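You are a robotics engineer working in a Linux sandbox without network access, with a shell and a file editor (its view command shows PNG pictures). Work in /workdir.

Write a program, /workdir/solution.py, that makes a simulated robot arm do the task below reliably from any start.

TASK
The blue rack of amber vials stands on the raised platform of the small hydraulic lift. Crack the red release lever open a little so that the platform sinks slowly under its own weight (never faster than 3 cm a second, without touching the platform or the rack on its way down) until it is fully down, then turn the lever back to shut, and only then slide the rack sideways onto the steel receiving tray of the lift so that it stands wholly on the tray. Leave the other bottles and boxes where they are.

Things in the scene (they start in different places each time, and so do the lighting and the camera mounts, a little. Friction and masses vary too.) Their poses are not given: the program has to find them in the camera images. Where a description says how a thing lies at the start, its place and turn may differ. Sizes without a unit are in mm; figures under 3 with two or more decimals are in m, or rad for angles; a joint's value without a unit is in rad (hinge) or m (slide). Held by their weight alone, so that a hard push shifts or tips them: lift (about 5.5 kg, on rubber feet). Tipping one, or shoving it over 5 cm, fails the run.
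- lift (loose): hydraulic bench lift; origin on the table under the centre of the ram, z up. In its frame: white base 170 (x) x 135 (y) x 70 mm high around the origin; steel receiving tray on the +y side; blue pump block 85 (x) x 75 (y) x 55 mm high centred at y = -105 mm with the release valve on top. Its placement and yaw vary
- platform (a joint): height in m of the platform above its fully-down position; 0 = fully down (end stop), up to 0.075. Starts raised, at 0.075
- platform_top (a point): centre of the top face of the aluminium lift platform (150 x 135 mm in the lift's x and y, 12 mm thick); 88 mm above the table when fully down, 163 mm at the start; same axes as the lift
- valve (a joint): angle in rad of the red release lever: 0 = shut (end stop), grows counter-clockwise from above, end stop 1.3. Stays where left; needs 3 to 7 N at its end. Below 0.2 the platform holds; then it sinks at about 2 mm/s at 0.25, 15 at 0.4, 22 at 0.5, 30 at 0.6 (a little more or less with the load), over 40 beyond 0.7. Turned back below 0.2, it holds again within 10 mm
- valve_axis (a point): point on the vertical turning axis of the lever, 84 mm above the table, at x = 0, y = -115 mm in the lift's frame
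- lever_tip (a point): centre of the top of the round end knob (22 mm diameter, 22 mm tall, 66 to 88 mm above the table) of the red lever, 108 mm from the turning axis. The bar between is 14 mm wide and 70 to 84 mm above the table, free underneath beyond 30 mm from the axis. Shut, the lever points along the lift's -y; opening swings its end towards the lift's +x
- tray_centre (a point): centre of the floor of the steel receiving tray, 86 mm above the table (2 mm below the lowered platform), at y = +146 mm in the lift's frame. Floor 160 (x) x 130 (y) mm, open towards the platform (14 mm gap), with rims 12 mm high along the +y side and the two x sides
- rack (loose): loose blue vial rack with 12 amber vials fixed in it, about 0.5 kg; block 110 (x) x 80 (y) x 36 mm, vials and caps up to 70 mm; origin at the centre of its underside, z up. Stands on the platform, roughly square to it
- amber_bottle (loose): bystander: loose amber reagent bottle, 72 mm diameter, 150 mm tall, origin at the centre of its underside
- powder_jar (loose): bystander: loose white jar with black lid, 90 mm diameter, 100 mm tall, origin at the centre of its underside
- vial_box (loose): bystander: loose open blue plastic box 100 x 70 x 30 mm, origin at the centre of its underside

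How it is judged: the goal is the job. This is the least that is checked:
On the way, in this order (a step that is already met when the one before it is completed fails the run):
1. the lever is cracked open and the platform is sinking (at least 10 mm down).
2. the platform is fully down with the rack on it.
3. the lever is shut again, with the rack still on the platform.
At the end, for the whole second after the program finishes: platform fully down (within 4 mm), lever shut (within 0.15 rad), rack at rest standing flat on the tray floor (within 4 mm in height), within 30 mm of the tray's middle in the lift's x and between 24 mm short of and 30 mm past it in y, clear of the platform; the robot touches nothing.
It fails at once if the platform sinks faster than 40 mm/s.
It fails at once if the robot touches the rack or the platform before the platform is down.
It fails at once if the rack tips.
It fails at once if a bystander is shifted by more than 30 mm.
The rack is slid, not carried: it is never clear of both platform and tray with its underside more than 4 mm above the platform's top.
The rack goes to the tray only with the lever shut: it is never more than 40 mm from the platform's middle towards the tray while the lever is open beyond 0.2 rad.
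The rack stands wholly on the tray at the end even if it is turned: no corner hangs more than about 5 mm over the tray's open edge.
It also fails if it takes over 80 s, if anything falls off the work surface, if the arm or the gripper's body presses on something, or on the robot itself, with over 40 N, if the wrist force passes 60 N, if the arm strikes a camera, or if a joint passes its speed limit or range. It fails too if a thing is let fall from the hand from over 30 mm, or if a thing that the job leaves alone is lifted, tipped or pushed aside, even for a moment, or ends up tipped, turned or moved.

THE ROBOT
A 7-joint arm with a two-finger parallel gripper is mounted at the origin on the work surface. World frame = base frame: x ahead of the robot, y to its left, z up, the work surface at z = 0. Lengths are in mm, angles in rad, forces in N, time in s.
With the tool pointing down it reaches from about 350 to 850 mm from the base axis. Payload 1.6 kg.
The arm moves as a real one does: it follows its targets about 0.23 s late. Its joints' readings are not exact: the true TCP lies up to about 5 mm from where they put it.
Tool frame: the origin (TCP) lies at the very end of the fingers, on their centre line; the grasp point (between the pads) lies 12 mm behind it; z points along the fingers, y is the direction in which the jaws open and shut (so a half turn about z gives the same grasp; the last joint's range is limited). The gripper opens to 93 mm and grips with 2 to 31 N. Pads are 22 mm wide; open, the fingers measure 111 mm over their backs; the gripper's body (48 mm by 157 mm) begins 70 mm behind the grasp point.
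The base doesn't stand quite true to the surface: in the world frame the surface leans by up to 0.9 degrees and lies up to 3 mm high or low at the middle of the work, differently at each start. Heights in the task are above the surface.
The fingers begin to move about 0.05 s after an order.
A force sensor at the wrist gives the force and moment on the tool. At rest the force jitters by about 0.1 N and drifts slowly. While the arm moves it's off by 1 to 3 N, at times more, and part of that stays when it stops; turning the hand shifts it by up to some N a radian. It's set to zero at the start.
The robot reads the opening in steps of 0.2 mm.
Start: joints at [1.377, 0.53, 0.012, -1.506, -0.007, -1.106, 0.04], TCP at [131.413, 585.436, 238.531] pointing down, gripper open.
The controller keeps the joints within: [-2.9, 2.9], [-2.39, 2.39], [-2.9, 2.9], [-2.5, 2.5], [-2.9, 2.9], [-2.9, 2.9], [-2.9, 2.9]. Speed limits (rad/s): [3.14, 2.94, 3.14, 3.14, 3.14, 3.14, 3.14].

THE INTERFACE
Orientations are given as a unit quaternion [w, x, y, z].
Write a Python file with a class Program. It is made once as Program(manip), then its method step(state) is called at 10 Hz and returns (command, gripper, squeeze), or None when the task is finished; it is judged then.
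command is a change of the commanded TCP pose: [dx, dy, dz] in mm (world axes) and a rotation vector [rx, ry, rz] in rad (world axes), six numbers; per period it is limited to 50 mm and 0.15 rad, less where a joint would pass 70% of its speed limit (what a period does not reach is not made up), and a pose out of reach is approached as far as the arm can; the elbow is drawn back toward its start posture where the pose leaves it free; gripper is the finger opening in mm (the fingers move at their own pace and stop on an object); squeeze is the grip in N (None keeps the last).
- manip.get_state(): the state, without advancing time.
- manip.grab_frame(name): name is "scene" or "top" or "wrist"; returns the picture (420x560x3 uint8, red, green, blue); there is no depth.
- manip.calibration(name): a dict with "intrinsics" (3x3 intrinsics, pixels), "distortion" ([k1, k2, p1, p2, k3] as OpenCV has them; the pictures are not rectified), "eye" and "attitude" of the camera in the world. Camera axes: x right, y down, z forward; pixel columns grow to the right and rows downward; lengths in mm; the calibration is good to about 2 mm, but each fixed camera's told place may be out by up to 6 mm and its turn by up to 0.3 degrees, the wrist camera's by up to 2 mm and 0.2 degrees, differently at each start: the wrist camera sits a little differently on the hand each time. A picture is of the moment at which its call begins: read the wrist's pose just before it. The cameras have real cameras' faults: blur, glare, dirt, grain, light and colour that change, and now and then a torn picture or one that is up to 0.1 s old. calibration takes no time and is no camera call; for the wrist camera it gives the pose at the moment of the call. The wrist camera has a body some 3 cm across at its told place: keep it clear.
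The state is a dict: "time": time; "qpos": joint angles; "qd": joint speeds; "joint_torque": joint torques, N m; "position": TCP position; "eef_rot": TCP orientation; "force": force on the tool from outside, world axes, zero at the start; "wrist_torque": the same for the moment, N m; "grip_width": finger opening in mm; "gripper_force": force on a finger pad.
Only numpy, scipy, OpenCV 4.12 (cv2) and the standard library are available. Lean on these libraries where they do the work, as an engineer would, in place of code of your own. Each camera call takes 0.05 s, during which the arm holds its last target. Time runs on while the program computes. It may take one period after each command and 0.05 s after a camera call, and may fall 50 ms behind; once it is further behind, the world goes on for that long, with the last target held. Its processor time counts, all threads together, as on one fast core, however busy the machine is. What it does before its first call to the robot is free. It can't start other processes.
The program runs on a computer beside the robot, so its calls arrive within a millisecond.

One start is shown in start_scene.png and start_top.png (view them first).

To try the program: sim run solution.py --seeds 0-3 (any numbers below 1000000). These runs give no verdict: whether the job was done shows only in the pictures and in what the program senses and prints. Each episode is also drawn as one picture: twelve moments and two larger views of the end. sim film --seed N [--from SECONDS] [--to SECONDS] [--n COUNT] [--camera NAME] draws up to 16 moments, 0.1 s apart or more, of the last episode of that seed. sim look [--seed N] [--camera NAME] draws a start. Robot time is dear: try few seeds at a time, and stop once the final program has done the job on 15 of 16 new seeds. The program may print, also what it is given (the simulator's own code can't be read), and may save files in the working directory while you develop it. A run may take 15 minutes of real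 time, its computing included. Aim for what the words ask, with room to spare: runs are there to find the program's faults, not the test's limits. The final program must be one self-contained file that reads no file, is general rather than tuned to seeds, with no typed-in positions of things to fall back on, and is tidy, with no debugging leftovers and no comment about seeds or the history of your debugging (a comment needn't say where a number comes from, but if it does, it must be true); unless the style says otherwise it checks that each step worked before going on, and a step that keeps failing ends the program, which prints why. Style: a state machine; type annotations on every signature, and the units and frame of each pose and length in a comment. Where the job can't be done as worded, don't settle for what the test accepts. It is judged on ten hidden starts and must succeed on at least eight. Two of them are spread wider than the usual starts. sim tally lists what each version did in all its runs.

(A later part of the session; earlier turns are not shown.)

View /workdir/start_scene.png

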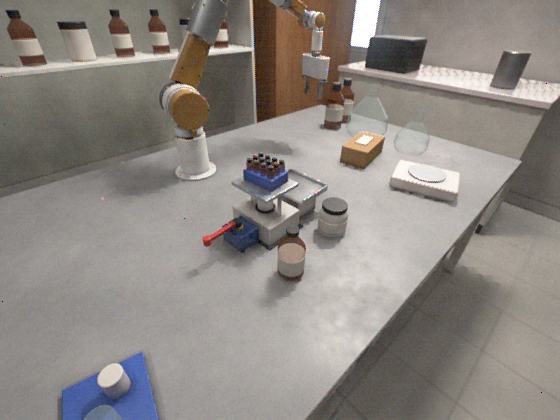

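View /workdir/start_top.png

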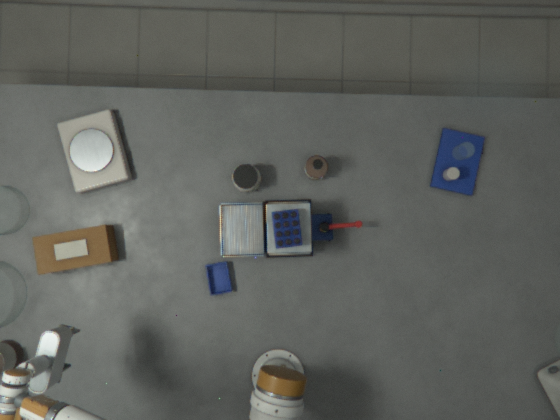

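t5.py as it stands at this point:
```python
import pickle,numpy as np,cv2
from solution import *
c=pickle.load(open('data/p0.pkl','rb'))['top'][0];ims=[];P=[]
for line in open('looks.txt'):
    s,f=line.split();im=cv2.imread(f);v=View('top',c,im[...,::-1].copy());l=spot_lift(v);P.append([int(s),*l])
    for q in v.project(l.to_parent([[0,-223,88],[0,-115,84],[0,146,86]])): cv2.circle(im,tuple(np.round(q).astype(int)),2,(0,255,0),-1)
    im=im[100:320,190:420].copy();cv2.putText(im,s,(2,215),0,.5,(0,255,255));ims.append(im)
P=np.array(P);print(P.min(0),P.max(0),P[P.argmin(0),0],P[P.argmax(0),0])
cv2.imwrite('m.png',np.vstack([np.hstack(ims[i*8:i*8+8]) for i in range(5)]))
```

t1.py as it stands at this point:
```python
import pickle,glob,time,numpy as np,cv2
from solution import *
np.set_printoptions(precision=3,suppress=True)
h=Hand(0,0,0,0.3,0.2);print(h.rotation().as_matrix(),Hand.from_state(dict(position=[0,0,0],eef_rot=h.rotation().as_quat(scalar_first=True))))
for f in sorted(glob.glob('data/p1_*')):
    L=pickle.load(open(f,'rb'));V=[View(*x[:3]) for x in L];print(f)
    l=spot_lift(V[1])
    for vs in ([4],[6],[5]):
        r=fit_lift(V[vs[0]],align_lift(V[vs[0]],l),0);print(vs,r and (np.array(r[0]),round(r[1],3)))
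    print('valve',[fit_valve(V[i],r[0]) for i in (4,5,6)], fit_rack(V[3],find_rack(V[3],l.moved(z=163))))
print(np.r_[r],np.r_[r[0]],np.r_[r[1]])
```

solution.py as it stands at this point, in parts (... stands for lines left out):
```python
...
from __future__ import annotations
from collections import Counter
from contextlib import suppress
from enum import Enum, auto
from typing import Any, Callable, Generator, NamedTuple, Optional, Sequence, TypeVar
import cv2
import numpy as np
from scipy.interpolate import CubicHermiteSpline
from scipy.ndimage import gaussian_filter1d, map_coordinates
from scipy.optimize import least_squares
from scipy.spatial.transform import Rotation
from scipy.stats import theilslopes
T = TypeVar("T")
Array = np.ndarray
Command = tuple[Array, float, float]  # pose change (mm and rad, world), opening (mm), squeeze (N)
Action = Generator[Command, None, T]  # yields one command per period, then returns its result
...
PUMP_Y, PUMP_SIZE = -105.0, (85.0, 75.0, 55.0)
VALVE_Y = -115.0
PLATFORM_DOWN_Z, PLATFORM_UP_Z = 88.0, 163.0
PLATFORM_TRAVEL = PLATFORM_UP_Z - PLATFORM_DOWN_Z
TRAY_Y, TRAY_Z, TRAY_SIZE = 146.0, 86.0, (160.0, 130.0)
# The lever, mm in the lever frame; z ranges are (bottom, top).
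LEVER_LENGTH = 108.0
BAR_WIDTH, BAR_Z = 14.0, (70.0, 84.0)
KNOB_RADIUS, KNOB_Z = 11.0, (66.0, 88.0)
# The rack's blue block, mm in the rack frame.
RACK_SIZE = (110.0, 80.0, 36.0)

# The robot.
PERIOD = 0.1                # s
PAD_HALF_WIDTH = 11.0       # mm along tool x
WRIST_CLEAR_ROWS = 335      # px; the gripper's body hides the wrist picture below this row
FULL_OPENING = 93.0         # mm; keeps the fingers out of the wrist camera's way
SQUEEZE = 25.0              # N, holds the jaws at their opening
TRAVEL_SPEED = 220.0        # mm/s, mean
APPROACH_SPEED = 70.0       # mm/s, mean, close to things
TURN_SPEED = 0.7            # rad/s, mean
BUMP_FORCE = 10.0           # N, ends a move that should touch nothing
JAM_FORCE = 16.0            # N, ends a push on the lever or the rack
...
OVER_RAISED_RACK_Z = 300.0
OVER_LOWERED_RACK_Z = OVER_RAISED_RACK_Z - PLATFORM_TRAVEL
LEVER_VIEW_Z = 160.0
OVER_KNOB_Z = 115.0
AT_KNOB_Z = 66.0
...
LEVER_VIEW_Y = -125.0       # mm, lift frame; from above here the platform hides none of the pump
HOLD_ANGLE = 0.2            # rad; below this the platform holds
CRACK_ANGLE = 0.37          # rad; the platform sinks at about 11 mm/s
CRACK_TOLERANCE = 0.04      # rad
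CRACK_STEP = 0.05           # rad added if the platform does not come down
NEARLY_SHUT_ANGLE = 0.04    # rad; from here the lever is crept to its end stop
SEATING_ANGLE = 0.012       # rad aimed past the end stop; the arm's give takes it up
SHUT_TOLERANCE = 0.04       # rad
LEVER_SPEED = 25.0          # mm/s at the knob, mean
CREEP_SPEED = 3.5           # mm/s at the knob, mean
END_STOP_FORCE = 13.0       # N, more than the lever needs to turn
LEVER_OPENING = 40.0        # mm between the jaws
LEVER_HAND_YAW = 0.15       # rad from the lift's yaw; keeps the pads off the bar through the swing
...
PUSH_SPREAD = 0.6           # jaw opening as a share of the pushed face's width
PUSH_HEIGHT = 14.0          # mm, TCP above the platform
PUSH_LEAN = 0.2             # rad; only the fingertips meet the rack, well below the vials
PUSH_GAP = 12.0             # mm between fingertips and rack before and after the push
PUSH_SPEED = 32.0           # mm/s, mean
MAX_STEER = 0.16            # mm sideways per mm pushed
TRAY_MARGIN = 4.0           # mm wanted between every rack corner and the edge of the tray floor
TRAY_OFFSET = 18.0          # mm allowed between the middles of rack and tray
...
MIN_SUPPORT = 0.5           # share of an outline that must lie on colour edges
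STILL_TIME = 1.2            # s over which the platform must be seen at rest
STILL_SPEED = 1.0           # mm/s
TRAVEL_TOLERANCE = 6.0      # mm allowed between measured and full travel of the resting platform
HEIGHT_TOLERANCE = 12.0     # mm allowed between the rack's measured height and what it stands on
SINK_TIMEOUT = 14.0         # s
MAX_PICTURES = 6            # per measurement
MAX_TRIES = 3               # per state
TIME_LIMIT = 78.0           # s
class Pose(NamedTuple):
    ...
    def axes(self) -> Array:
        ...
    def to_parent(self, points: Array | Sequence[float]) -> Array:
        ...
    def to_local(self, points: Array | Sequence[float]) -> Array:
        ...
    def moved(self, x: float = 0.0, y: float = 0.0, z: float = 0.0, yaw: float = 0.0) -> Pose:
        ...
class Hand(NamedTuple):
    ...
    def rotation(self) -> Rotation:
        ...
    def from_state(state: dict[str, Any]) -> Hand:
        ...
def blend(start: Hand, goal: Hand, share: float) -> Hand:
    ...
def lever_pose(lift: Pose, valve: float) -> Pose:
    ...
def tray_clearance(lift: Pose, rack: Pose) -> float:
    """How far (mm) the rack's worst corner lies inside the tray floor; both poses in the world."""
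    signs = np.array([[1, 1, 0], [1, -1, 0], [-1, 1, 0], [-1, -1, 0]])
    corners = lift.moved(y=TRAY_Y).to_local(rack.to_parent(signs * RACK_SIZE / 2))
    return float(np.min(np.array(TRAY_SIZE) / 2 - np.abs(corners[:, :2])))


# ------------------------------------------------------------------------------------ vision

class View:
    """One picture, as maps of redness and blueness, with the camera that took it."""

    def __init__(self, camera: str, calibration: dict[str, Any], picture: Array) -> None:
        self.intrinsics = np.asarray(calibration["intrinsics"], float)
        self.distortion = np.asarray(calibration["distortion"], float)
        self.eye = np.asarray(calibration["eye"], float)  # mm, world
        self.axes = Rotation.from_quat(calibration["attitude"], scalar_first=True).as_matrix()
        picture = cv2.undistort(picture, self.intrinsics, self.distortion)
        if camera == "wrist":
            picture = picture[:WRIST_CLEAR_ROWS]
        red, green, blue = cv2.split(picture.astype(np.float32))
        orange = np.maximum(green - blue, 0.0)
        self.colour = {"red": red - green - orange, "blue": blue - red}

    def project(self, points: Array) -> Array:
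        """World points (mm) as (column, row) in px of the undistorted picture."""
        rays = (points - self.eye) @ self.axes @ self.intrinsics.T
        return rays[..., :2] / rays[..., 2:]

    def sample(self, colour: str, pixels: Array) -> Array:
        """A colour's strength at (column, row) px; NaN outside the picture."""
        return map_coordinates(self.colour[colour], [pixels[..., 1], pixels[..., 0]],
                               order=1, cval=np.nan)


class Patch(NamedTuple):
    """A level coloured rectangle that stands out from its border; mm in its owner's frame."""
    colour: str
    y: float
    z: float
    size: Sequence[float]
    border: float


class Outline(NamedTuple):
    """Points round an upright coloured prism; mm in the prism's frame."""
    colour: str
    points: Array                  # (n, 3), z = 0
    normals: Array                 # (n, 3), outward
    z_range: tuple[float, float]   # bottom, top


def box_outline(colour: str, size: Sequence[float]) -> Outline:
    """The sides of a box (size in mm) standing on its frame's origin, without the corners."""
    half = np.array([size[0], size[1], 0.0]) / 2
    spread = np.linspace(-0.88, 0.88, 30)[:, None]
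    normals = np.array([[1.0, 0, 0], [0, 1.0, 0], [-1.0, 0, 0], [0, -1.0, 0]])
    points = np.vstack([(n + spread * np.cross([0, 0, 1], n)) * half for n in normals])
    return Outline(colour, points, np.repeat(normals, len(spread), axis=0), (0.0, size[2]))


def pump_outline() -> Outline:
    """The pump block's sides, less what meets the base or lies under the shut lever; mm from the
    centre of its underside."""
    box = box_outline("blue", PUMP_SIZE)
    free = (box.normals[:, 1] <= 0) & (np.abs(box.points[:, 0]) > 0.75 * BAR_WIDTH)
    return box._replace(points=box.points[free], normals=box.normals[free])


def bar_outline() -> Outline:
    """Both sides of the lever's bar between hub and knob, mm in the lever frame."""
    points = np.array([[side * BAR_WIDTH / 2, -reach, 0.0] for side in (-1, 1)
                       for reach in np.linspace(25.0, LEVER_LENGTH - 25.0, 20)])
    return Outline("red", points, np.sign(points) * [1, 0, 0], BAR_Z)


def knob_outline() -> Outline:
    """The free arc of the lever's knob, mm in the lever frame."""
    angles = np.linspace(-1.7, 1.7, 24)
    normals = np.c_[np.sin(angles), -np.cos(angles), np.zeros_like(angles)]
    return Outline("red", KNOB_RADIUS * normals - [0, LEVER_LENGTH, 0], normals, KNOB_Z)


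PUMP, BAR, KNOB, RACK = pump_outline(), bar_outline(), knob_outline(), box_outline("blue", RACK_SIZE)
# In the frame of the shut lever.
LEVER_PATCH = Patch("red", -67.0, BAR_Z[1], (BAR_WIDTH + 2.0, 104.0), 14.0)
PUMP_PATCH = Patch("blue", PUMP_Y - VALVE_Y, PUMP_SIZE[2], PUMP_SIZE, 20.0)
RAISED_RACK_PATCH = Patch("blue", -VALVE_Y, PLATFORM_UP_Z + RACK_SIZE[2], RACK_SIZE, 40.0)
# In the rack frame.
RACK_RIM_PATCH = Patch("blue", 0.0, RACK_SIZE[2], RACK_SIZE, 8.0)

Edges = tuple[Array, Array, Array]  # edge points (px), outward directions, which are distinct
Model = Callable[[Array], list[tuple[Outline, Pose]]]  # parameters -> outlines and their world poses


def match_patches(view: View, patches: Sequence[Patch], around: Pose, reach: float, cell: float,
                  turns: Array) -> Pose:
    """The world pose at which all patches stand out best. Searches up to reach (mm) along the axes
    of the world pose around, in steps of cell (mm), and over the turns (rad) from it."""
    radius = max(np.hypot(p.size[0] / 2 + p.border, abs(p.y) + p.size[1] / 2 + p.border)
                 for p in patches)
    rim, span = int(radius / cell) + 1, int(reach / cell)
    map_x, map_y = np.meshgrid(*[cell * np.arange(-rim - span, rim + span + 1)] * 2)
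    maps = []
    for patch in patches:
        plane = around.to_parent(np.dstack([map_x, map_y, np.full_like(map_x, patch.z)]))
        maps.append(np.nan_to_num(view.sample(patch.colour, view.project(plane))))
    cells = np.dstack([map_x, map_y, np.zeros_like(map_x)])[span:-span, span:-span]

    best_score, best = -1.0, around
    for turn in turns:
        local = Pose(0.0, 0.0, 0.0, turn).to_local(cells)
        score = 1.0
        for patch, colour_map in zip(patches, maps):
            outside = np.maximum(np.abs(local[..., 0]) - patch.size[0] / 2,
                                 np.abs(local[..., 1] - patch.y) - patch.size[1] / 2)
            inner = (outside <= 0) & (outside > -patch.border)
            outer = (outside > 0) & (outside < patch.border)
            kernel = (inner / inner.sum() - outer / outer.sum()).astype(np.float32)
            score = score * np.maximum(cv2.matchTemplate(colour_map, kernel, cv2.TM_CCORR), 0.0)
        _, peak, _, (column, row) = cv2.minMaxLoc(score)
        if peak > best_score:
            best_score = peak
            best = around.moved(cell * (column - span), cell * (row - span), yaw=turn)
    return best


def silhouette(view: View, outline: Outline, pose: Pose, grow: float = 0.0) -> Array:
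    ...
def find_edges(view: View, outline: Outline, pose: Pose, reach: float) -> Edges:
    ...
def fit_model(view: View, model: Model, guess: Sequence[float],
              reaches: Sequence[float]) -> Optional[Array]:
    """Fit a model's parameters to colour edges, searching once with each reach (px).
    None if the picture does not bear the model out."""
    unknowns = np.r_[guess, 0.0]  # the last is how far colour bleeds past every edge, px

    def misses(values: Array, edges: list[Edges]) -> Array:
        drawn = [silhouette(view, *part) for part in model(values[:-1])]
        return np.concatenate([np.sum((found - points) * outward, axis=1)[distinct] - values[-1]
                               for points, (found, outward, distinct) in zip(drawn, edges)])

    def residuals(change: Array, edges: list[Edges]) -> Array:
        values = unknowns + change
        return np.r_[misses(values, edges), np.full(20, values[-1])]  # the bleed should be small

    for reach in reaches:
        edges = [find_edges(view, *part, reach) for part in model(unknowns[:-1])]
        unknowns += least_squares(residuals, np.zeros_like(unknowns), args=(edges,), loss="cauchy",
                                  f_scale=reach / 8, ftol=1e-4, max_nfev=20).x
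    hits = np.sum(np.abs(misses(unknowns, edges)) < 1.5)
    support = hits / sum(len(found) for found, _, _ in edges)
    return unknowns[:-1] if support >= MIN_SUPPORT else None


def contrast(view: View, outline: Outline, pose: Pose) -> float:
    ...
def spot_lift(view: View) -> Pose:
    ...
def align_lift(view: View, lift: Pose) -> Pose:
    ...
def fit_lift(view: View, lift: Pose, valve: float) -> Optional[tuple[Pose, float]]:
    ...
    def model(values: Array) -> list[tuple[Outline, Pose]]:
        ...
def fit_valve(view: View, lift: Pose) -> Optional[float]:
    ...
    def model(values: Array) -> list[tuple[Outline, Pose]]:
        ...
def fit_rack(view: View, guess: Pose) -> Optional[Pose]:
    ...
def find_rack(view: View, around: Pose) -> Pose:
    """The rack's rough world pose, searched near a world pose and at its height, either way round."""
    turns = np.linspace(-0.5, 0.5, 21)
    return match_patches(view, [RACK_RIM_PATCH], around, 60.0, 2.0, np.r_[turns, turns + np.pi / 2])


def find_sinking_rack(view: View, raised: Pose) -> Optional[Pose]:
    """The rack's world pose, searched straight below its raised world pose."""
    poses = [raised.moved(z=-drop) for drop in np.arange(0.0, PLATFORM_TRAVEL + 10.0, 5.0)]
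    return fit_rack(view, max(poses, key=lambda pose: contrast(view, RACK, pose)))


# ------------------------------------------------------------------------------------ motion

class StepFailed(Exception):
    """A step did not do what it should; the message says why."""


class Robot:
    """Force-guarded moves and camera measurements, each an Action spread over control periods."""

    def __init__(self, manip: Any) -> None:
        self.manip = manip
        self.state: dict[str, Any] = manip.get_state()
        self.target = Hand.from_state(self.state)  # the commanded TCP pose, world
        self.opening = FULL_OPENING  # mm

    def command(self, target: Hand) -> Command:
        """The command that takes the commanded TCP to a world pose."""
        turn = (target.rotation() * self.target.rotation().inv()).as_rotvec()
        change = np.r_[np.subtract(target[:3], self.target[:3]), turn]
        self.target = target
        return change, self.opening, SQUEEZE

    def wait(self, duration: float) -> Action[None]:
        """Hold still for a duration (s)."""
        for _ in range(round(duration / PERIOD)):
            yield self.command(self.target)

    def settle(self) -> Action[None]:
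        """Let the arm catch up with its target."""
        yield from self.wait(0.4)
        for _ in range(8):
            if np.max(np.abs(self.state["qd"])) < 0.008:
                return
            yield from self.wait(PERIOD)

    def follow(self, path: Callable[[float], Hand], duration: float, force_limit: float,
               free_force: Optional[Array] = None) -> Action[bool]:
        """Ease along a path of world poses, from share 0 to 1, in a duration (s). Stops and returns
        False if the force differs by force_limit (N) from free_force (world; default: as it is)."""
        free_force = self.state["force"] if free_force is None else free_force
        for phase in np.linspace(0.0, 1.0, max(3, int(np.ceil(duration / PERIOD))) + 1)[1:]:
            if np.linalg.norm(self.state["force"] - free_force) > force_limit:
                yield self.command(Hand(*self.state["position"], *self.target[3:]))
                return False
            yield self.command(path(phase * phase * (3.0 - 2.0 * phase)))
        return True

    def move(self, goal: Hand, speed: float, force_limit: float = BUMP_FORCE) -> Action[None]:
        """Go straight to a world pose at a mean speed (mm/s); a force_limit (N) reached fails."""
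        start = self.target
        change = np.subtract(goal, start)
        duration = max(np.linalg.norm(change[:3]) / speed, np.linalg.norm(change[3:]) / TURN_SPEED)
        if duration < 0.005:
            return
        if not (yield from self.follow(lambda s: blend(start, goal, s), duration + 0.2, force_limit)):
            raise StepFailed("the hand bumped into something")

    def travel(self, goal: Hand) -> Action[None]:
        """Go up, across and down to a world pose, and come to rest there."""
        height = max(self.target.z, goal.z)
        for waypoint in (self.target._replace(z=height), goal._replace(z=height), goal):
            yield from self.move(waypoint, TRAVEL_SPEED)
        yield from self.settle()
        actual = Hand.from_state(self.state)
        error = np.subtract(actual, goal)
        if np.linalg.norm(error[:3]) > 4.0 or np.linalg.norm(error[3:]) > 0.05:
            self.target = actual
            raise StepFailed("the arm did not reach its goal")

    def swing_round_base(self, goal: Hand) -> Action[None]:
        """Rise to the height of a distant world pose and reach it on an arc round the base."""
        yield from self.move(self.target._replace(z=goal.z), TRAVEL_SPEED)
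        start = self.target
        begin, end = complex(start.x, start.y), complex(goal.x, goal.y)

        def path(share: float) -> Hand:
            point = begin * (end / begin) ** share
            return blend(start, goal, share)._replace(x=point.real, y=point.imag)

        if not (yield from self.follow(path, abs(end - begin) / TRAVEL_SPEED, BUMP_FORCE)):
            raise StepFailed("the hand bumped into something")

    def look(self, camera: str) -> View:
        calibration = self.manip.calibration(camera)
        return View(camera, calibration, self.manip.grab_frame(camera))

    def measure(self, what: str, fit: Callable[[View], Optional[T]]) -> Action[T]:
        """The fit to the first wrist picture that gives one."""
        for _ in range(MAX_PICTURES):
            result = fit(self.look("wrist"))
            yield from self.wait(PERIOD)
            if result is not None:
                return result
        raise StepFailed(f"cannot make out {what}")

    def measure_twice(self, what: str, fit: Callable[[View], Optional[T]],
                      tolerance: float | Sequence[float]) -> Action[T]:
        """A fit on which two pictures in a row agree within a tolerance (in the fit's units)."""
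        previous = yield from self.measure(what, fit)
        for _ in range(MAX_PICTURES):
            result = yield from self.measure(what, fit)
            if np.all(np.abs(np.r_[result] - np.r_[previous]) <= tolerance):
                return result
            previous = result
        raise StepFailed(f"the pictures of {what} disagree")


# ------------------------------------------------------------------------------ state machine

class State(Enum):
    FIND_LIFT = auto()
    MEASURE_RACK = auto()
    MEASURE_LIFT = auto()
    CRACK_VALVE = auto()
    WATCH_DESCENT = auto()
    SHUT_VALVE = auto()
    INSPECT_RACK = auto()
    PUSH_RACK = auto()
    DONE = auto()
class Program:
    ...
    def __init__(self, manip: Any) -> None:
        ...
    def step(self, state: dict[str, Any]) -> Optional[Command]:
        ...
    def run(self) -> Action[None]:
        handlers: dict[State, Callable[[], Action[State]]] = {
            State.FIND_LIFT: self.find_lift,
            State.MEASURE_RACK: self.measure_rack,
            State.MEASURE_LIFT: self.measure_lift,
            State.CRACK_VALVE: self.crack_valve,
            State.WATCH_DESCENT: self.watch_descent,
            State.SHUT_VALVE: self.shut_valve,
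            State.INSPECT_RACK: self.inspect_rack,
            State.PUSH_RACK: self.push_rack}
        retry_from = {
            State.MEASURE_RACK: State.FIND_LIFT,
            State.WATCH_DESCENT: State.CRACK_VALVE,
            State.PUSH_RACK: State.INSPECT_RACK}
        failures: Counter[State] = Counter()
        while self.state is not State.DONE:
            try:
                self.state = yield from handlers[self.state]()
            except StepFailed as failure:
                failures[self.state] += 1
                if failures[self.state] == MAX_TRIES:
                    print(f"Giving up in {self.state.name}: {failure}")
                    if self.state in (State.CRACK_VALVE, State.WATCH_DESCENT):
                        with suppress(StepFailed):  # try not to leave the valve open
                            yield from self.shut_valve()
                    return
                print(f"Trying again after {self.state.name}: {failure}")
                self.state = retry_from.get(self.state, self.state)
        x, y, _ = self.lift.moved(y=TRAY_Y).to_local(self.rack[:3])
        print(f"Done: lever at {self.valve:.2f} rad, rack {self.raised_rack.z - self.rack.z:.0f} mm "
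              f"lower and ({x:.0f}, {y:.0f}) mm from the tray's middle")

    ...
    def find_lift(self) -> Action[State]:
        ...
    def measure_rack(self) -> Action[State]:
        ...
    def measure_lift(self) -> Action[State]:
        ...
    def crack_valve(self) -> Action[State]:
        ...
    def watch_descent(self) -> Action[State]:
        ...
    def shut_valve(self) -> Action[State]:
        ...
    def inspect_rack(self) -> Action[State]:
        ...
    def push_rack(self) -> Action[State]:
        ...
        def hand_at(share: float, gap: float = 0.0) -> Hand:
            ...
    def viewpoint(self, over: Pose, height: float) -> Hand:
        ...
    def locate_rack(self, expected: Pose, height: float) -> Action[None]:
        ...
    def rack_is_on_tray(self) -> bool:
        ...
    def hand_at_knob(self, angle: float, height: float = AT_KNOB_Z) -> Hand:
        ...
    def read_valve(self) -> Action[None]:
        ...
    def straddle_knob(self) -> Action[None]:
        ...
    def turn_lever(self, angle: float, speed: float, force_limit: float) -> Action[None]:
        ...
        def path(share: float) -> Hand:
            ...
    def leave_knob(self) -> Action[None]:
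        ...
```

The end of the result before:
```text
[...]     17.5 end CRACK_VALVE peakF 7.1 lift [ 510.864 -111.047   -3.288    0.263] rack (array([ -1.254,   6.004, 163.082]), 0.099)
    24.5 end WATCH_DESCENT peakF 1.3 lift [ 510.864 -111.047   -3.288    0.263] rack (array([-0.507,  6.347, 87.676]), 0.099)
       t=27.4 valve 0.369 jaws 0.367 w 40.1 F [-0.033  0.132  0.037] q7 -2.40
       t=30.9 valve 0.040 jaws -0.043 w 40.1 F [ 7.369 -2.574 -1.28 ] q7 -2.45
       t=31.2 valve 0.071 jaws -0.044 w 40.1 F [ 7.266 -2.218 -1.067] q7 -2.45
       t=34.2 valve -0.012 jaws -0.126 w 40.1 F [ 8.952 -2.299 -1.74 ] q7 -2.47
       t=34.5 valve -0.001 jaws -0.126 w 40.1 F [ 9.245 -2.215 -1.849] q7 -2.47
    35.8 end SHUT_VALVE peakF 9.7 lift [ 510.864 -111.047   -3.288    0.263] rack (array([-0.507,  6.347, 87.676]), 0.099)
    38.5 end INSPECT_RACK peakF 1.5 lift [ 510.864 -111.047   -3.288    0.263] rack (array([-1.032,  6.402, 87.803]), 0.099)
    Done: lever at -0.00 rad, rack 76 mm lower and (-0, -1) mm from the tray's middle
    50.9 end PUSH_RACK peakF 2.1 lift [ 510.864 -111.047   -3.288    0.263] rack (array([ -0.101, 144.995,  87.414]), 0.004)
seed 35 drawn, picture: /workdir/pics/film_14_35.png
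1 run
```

```bash
cd /workdir; cat > t8.py <<'E'
import pickle,glob,numpy as np,cv2,sys
src=open('solution.py').read().replace("    return unknowns[:-1] if support","    SUP.append((support,unknowns[-1]))\n    return unknowns[:-1] if support");SUP=[];exec(src)
log,tr,l,r=pickle.load(open(sys.argv[1],'rb'));l=Pose(*l);ims=[]
for x in log:
    if x[0]!='wrist':continue
    v=View(*x[:3]);n=x[4]
    if n=='MEASURE_RACK': r=rr=fit_rack(v,find_rack(v,l.moved(z=163)))
    elif n=='WATCH_DESCENT': r=find_sinking_rack(v,rr)
    elif 'RACK' in n: r=fit_rack(v,find_rack(v,l.moved(y=146*(n=='PUSH_RACK'),z=88)));ims.append(x[2][...,::-1])
    else: continue
    print(n[:5],'%.1f'%x[3]['time'],r and '%.1f'%r.z,'%.2f %.2f'%SUP[-1],end=' | ')
ims=ims[:5]+ims[-1:]
cv2.imwrite('m.png',np.vstack([np.hstack(ims[:3]),np.hstack(ims[-3:])]))
E
python3 t8.py data/r_639_-12.pkl; sim film --seed 15 --from 41 --to 51 --n 12 --camera wrist
```

View /workdir/m.png

```text
MEASU 5.8 None 0.42 -0.01 | MEASU 7.5 164.1 0.56 -0.00 | MEASU 7.7 164.0 0.56 -0.00 | CRACK 13.2 None 0.04 -0.00 | CRACK 13.3 None 0.05 -0.00 | CRACK 17.0 None 0.04 0.00 | CRACK 17.1 None 0.03 0.00 | WATCH 21.3 122.3 0.84 -0.03 | WATCH 21.4 121.1 0.87 -0.01 | WATCH 21.6 120.0 0.86 -0.01 | WATCH 21.7 118.7 0.85 -0.01 | WATCH 21.9 117.4 0.86 -0.02 | WATCH 22.0 115.9 0.84 -0.02 | WATCH 22.2 114.7 0.85 -0.02 | WATCH 22.3 113.8 0.86 -0.02 | WATCH 22.5 112.3 0.86 -0.02 | WATCH 22.6 111.0 0.87 -0.03 | WATCH 22.8 110.2 0.88 -0.03 | WATCH 22.9 109.0 0.90 -0.03 | WATCH 23.1 107.6 0.84 -0.02 | WATCH 23.2 106.2 0.87 -0.03 | WATCH 23.4 105.3 0.88 -0.02 | WATCH 23.5 103.9 0.88 -0.02 | WATCH 23.7 102.7 0.88 -0.02 | WATCH 23.8 101.7 0.89 -0.02 | WATCH 24.0 100.5 0.89 -0.02 | WATCH 24.1 99.3 0.88 -0.02 | WATCH 24.3 98.0 0.89 -0.02 | WATCH 24.4 97.0 0.90 -0.02 | WATCH 24.6 95.8 0.92 -0.01 | WATCH 24.7 94.4 0.89 -0.02 | WATCH 24.9 93.0 0.90 -0.02 | WATCH 25.0 91.9 0.89 -0.03 | WATCH 25.2 90.9 0.89 -0.02 | WATCH 25.3 91.2 0.90 -0.02 | WATCH 25.5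 91.1 0.90 -0.03 | WATCH 25.6 91.0 0.88 -0.03 | WATCH 25.8 91.3 0.90 -0.02 | WATCH 25.9 91.1 0.88 -0.03 | WATCH 26.1 91.1 0.88 -0.03 | INSPE 40.7 None 0.43 -0.00 | INSPE 42.0 89.2 0.54 -0.00 | INSPE 42.1 89.2 0.54 -0.00 | PUSH_ 54.0 90.0 0.76 -0.04 | PUSH_ 54.1 90.0 0.75 -0.04 | PUSH_ 54.3 90.1 0.76 -0.04 | picture: /workdir/pics/part_0_15.png
```

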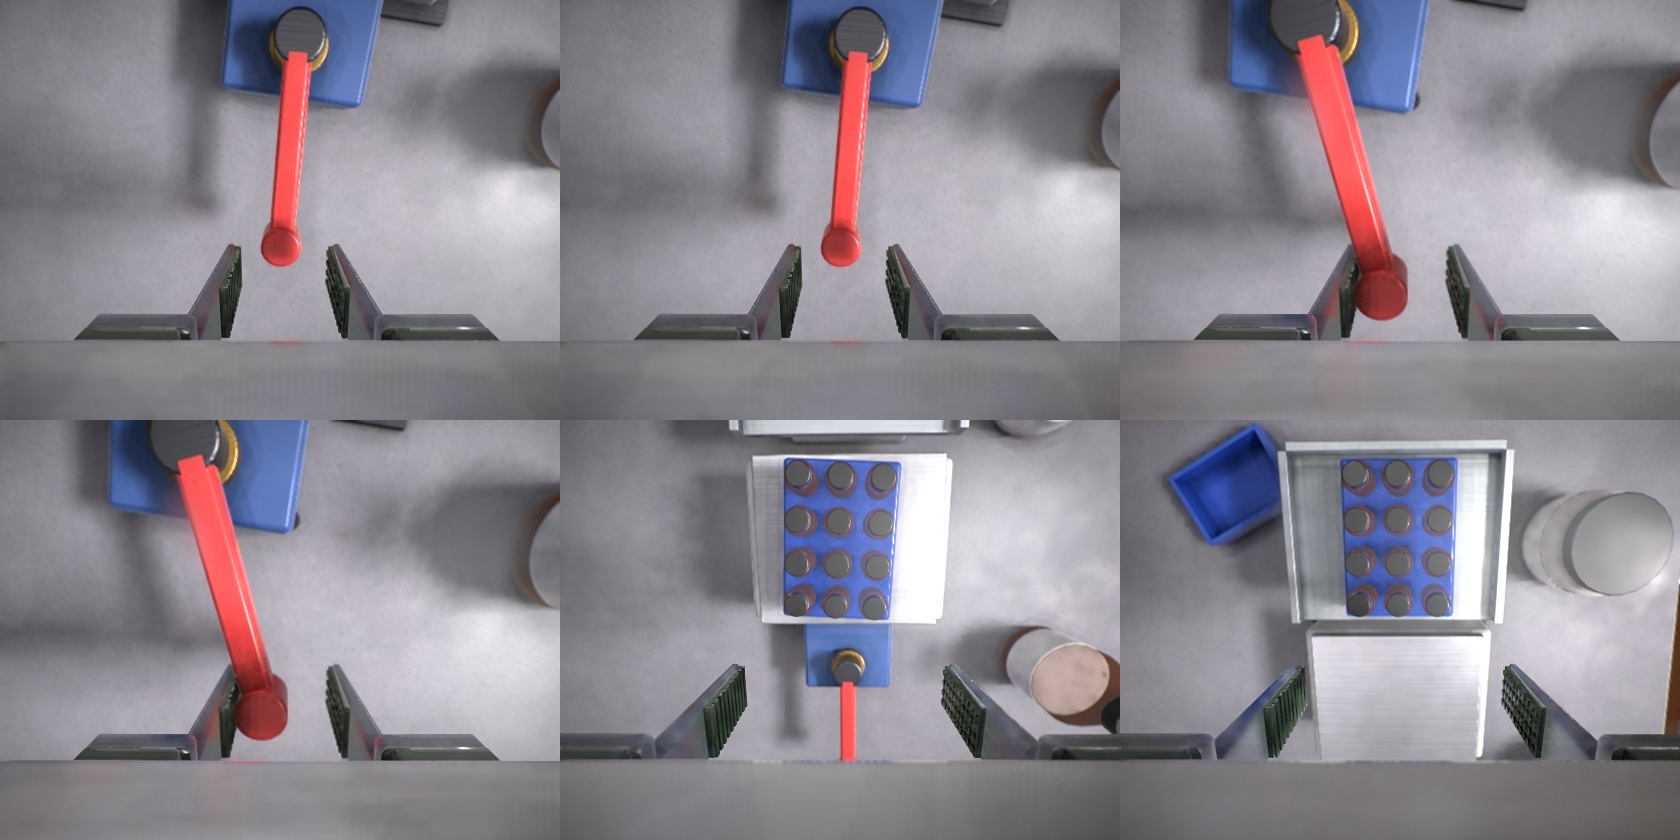

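```bash
cd /workdir; cat > t9.py <<'E'
import pickle,glob,numpy as np,cv2,sys
np.set_printoptions(precision=1,suppress=True,linewidth=220)
base=open('solution.py').read().replace("    return unknowns[:-1] if support","    SUP.append(support);return unknowns[:-1]\n    return unknowns[:-1] if support");SUP=[]
for name,src in (('rim',base),('fill',base.replace("(outside <= 0) & (outside > -patch.border)","outside <= 0"))):
  exec(src);print(name)
  for f in sorted(glob.glob('data/r_*')):
    log,tr,l,r=pickle.load(open(f,'rb'));l=Pose(*l);seen=set();print(f[5:],end=' ')
    for x in log:
        n=x[4]
        if x[0]!='wrist' or n not in('MEASURE_RACK','INSPECT_RACK','PUSH_RACK') or n in seen:continue
        seen.add(n);v=View(*x[:3]);g=find_rack(v,l.moved(y=146*(n=='PUSH_RACK'),z=163 if n[0]=='M' else 88));r=fit_rack(v,g);s=SUP[-1]
        print(r.to_local(g[:3]),'%.2f'%s,end=' | ')
        if '639' in f and n[0]=='I':
            e,o,d=find_edges(v,RACK,r,12);m=np.sum((e-silhouette(v,RACK,r))*o,1);m[~d]=np.nan;print('\n',l.to_local(r[:3]),'\n',m.reshape(4,-1))
    print()
E
python3 t9.py
```

View /workdir/pics/part_0_15.png

```text
rim
r_499_61.pkl [ 0.4  1.6 -1.9] 0.76 | [ 0.2  0.9 -2.6] 0.84 | [ 0.5  0.5 -2.7] 0.79 | 
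r_505_-30.pkl [-1.3  1.1  0.4] 0.72 | [-0.4  0.9 -0.3] 0.78 | [0.6 0.8 0.9] 0.78 | 
r_511_-111.pkl [-4.9  0.2 -0.5] 0.51 | [ 1.  -0.5  0.1] 0.74 | [0.1 1.  0.6] 0.78 | 
r_589_-10.pkl [ 0.1 -0.6 -1.3] 0.75 | [ 0.4 -0.3 -1.3] 0.74 | [0.6 0.9 0.6] 0.78 | 
r_596_-72.pkl [-0.4  0.7 -0.3] 0.82 | [-0.4  0.2 -0.1] 0.74 | [ 0.5  0.7 -0.2] 0.72 | 
r_623_-27.pkl [-0.2  0.7 -1.3] 0.78 | [ 0.4  0.5 -1.3] 0.78 | [ 0.3 -0.3 -0.1] 0.78 | 
r_624_123.pkl [-0.3  0.7 -1.3] 0.72 | 
r_634_102.pkl [ 1.   0.1 -0.3] 0.64 | [-0.1  0.4 -1. ] 0.78 | [-0.1 -0.1 -0.7] 0.78 | 
r_639_-12.pkl [ 4.6 -0.1 -1.8] 0.42 | [  0.3  -0.8 -13. ] 0.43 | 
 [-10.8 -50.3 101. ] 
 [[-0.  -2.  -3.2 -3.2 -2.4 -1.4  0.6  3.   nan  nan  5.8  2.  -0.2 -1.6 -1.6 -1.   0.4  3.2  7.2  nan  7.2  3.8  1.4  0.2 -0.  -0.2  0.4  2.   4.4  8. ]
 [-6.  -5.2  nan  nan  nan -3.8 -5.  -4.8 -4.6 -3.8  nan  nan  nan  nan -3.   nan  nan  nan  nan  nan  nan  nan  nan  nan  nan  nan  nan  nan  nan  nan]
 [ nan  nan  nan  nan  nan  nan -0.2 -0.  -0.2 -0.2 -0.  -0.2 -0.4  nan  nan  nan -1.  -4.6 -4.8 -4.4 -0.8  0.8  0.4  0.4  0.4  0.4  0.4  0.6  0.4  0.4]
 [ 0.2  0.2  0.2  0.2  0.2 -0.  -0.  -0.  -0.   0.2  0.2 -0.  -0.2  nan -3.2 -2.6 -1.6 -1.4 -1.4 -1.6 -1.6 -1.2 -1.  -1.  -0.4 -0.2 -0.2 -0.  -3.6  0.4]]
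[-0.6 -0.8 -2.6] 0.76 | 
fill
r_499_61.pkl [ 0.4  1.6 -1.9] 0.76 | [ 0.2  0.9 -2.6] 0.84 | [ 0.5  0.5 -2.7] 0.79 | 
r_505_-30.pkl [-1.3  1.1  0.4] 0.72 | [-0.4  0.9 -0.3] 0.78 | [0.6 0.8 0.9] 0.78 | 
r_511_-111.pkl [ 1.2 -0.1 -0. ] 0.78 | [-3.4  0.4 -0.4] 0.42 | [0.1 1.  0.6] 0.78 | 
r_589_-10.pkl [-1.9 -0.6 -1.3] 0.76 | [ 0.4 -0.3 -1.3] 0.74 | [ 0.6 -1.   0.7] 0.78 | 
r_596_-72.pkl [-0.4  0.7 -0.3] 0.82 | [-0.4  0.2 -0.1] 0.74 | [ 0.5  0.7 -0.2] 0.72 | 
r_623_-27.pkl [-0.2  0.7 -1.3] 0.78 | [ 0.4  0.5 -1.3] 0.78 | [ 0.3 -0.3 -0.1] 0.78 | 
r_624_123.pkl [-0.3  0.7 -1.3] 0.72 | 
r_634_102.pkl [ 1.   0.1 -0.3] 0.64 | [ 1.8  0.3 -0.9] 0.78 | [-0.1 -0.1 -0.7] 0.78 | 
r_639_-12.pkl [ 4.4 -2.2 -2.3] 0.39 | [-2.  -0.6 -3.7] 0.16 | 
 [  1.9 -49.9  91.7] 
 [[  nan   nan   nan   nan   nan   nan   nan   nan -11.    2.    8.4   4.    1.4   0.2  -0.2  -0.4  -0.    1.6   3.8   nan   nan   0.8  -3.4  -6.6  -8.2  -9.   -8.8  -8.   -6.4  -3. ]
 [  3.6   7.2   nan   nan  -2.   -5.2  -6.2  -6.   -3.4  -0.4   4.8  -7.6 -10.4 -11.    nan -11.4 -11.  -10.2  -7.4   nan  -9.6 -10.2 -10.6 -11.    nan   nan   nan   nan   nan   nan]
 [  nan   nan   nan   nan   nan   nan  10.6  11.2  11.   10.8  10.4  10.    9.4   8.4   nan   nan   nan   0.4  -0.   -0.4  -0.    2.6   3.4   1.8   1.    0.2  -0.4  -1.   -1.6  -2.4]
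 [  2.2   1.4   0.4  -0.6  -1.8  -3.   -4.2  -5.2  -6.4  -7.4  -8.4  -9.6 -10.6 -10.8   nan   nan   nan   nan   nan   nan   nan   nan   nan   nan   nan   nan   nan   nan   nan   nan]]
[-0.6 -0.8 -2.6] 0.76 |
```

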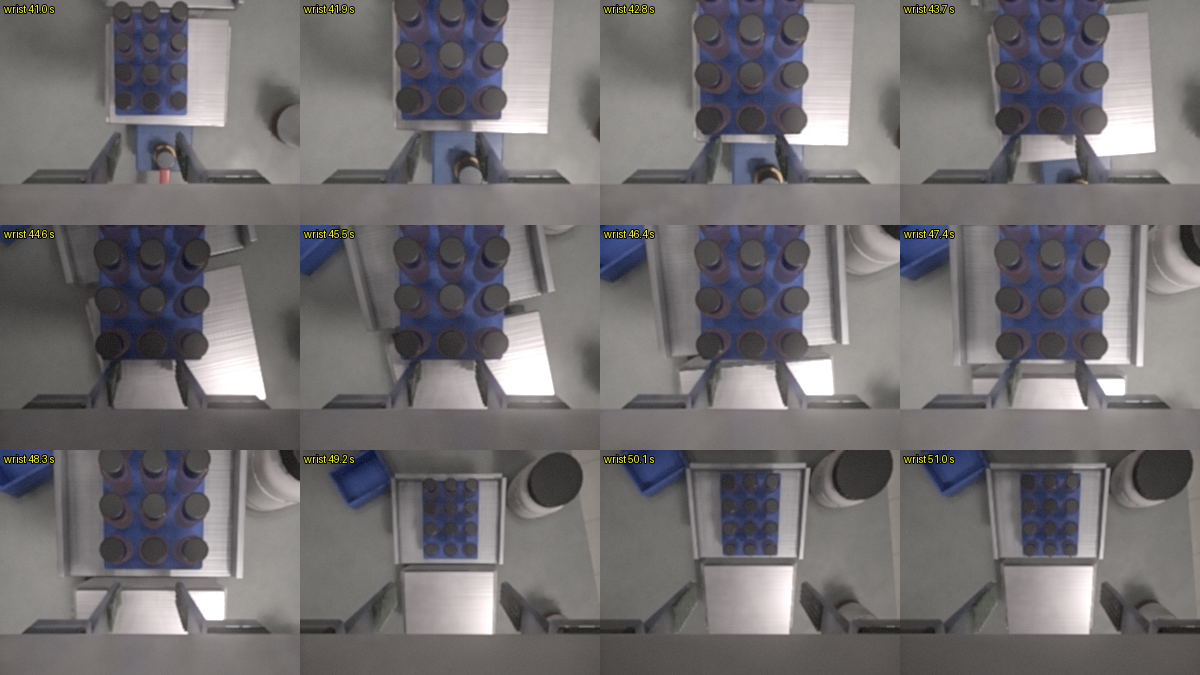

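```bash
cd /workdir; python3 - <<'E'
s=open('solution.py').read()
def rep(a,b):
    global s
    assert s.count(a)==1,a
    s=s.replace(a,b)
rep('''# The rack's blue block, mm in the rack frame.
RACK_SIZE = (110.0, 80.0, 36.0)
''','''# The rack's blue block and the (x, y) of its vials, mm in the rack frame.
RACK_SIZE = (110.0, 80.0, 36.0)
VIAL_PITCH, VIAL_RADIUS = 27.0, 10.0  # as they appear from above
VIALS = [(VIAL_PITCH * i, VIAL_PITCH * j) for i in (-1.5, -0.5, 0.5, 1.5) for j in (-1, 0, 1)]
''')
rep('''"blue": blue - red}''','''"blue": blue - red, "deep blue": blue - green}''')
rep('''    border: float
''','''    border: float
    vials: Sequence[tuple[float, float]] = ()  # (x, y) of spots without the colour
''')
rep('''def bar_outline()''','''def rack_outline() -> Outline:
    """The rack's sides between the vials, whose caps hide the rest; mm in the rack frame."""
    box = box_outline("deep blue", RACK_SIZE, 70)
    along = np.cross([0, 0, 1], box.normals)[:, None, :2]
    to_vials = np.sum((box.points[:, None, :2] - VIALS) * along, axis=2)
    return box.only(np.abs(to_vials).min(axis=1) > 0.85 * VIAL_RADIUS)


def bar_outline()''')
rep('''    z_range: tuple[float, float]   # bottom, top
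''','''    z_range: tuple[float, float]   # bottom, top

    def only(self, keep: Array) -> Outline:
        return self._replace(points=self.points[keep], normals=self.normals[keep])
''')
rep('''    box = box_outline("blue", PUMP_SIZE)
    free = (box.normals[:, 1] <= 0) & (np.abs(box.points[:, 0]) > 0.75 * BAR_WIDTH)
    return box._replace(points=box.points[free], normals=box.normals[free])
''','''    box = box_outline("blue", PUMP_SIZE, 30)
    return box.only((box.normals[:, 1] <= 0) & (np.abs(box.points[:, 0]) > 0.75 * BAR_WIDTH))
''')
rep('''size: Sequence[float]) -> Outline:
    """The sides of a box (size in mm) standing on its frame's origin, without the corners."""''','''size: Sequence[float], count: int) -> Outline:
    """Count points on each side of a box (size in mm) that stands on its frame's origin."""''')
rep("np.linspace(-0.88, 0.88, 30)[:, None]","np.linspace(-0.88, 0.88, count)[:, None]  # short of the rounded corners")
rep('box_outline("blue", RACK_SIZE)','rack_outline()')
rep('RACK_RIM_PATCH = Patch("blue", 0.0, RACK_SIZE[2], RACK_SIZE, 8.0)','RACK_PATCH = Patch("deep blue", 0.0, RACK_SIZE[2], RACK_SIZE, 10.0, VIALS)')
rep('[RACK_RIM_PATCH]','[RACK_PATCH]')
rep('''            inner = (outside <= 0) & (outside > -patch.border)
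            outer = (outside > 0) & (outside < patch.border)
''','''            inner = outside <= 0
            for x, y in patch.vials:
                inner &= np.hypot(local[..., 0] - x, local[..., 1] - y) > VIAL_RADIUS
            outer = ~inner & (outside < patch.border)
''')
open('solution.py','w').write(s)
E
cat > t9.py <<'E'
import pickle,glob,numpy as np,cv2,sys,time
np.set_printoptions(precision=1,suppress=True,linewidth=220)
exec(open('solution.py').read().replace("    return unknowns[:-1] if support","    SUP.append(support);return unknowns[:-1]\n    return unknowns[:-1] if support"));SUP=[]
rng=np.random.default_rng(0);print(len(RACK.points))
for f in sorted(glob.glob('data/r_*')):
    log,tr,l,r=pickle.load(open(f,'rb'));l=Pose(*l);seen=set();print(f[5:],end=' ');W=[]
    for x in log:
        n=x[4]
        if n=='WATCH_DESCENT': W.append((rr.z-find_sinking_rack(View(*x[:3]),rr).z,SUP[-1]))
        if x[0]!='wrist' or n not in('MEASURE_RACK','INSPECT_RACK','PUSH_RACK') or n in seen:continue
        seen.add(n);v=View(*x[:3]);R=[];G=[]
        for k in range(6):
            t=time.process_time()
            g=find_rack(v,l.moved(y=146*(n=='PUSH_RACK'),z=163 if n[0]=='M' else 88).moved(*rng.uniform(-1,1,4)*[20,20,7,.1]));r=fit_rack(v,g);R.append(r[:3]);G.append(np.hypot(g.x-r.x,g.y-r.y));t=time.process_time()-t
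        if n[0]=='M':rr=r
        print('g%.1f'%max(G),'z%.1f'%(r.z-l.z),np.ptp(R,0),'%.2f'%min(SUP[-6:]),end=' | ')
    W=np.array(W);print(W[-6:,0],'%.2f'%W[:,1].min(),'%.3f'%t)
E
python3 t9.py; python3 t5.py; python3 t1.py | grep '^\[[45]\]'
```

```text
84
r_499_61.pkl g1.3 z164.3 [0. 0. 0.] 1.00 | g1.3 z89.6 [0.  0.  0.1] 1.00 | g1.3 z89.9 [0. 0. 0.] 1.00 | [75.3 75.4 75.4 75.2 75.4 75.3] 1.00 0.133
r_505_-30.pkl g1.7 z162.4 [0.  0.  0.1] 0.96 | g1.2 z87.6 [0.  0.  0.1] 1.00 | g1.3 z86.3 [0.  0.  0.1] 1.00 | [75.7 75.4 75.6 75.5 75.5 75.5] 1.00 0.154
r_511_-111.pkl g1.7 z162.4 [0.  0.  0.1] 0.92 | g1.5 z87.2 [0. 0. 0.] 0.94 | g1.9 z86.4 [0.  0.  0.1] 0.96 | [76.5 76.6 76.7 76.4 76.4 76.7] 0.92 0.155
r_589_-10.pkl g1.1 z164.1 [0.  0.  0.1] 1.00 | g1.2 z88.8 [0. 0. 0.] 1.00 | g1.3 z86.4 [0.  0.  0.1] 1.00 | [75.9 75.9 76.  75.9 76.  76.1] 1.00 0.135
r_596_-72.pkl g1.8 z162.8 [0. 0. 0.] 1.00 | g1.4 z87.8 [0.  0.  0.1] 1.00 | g1.4 z87.8 [0.  0.  0.1] 1.00 | [76.3 76.4 76.4 76.3 76.3 76.3] 1.00 0.150
r_623_-27.pkl g1.2 z163.6 [0.  0.  0.1] 1.00 | g0.9 z88.7 [0.  0.  0.1] 1.00 | g1.3 z87.5 [0.  0.  0.1] 1.00 | [75.4 75.5 75.5 75.5 75.5 75.5] 1.00 0.138
r_624_123.pkl g1.3 z164.0 [0.  0.  0.1] 0.99 | [75.4 75.4 75.3 75.4 75.3 75.2] 1.00 0.127
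r_634_102.pkl g1.8 z163.3 [0. 0. 0.] 0.85 | g1.5 z88.6 [0.  0.  0.1] 0.95 | g1.9 z88.2 [0. 0. 0.] 1.00 | [75.3 75.3 75.1 75.2 75.  75. ] 1.00 0.120
r_639_-12.pkl g1.1 z165.5 [0.  0.  0.1] 0.95 | g1.3 z90.4 [0.  0.  0.1] 0.94 | g1.5 z89.9 [0.  0.  0.1] 1.00 | [75.6 75.8 75.5 75.6 75.7 75.7] 0.88 0.165
[ 1.00000000e+01  4.30986558e+02 -1.24259131e+02  0.00000000e+00
 -2.79252680e-01] [4.90000000e+01 6.72213964e+02 1.43137980e+02 0.00000000e+00
 3.49065850e-01] [10. 24. 35. 10. 15.] [49. 33. 13. 10. 44.]
[4] (array([505.941, -29.45 ,   1.771,   0.264]), 0.034)
[5] (array([505.326, -29.855,  -0.542,   0.264]), 0.033)
[4] (array([499.343,  62.778,  -0.172,  -0.252]), 0.054)
[5] (array([498.982,  61.195,  -3.114,  -0.254]), 0.05)
[4] (array([595.784, -71.769,   0.863,  -0.293]), 0.072)
[5] (array([595.912, -72.092,   0.572,  -0.296]), 0.071)
```

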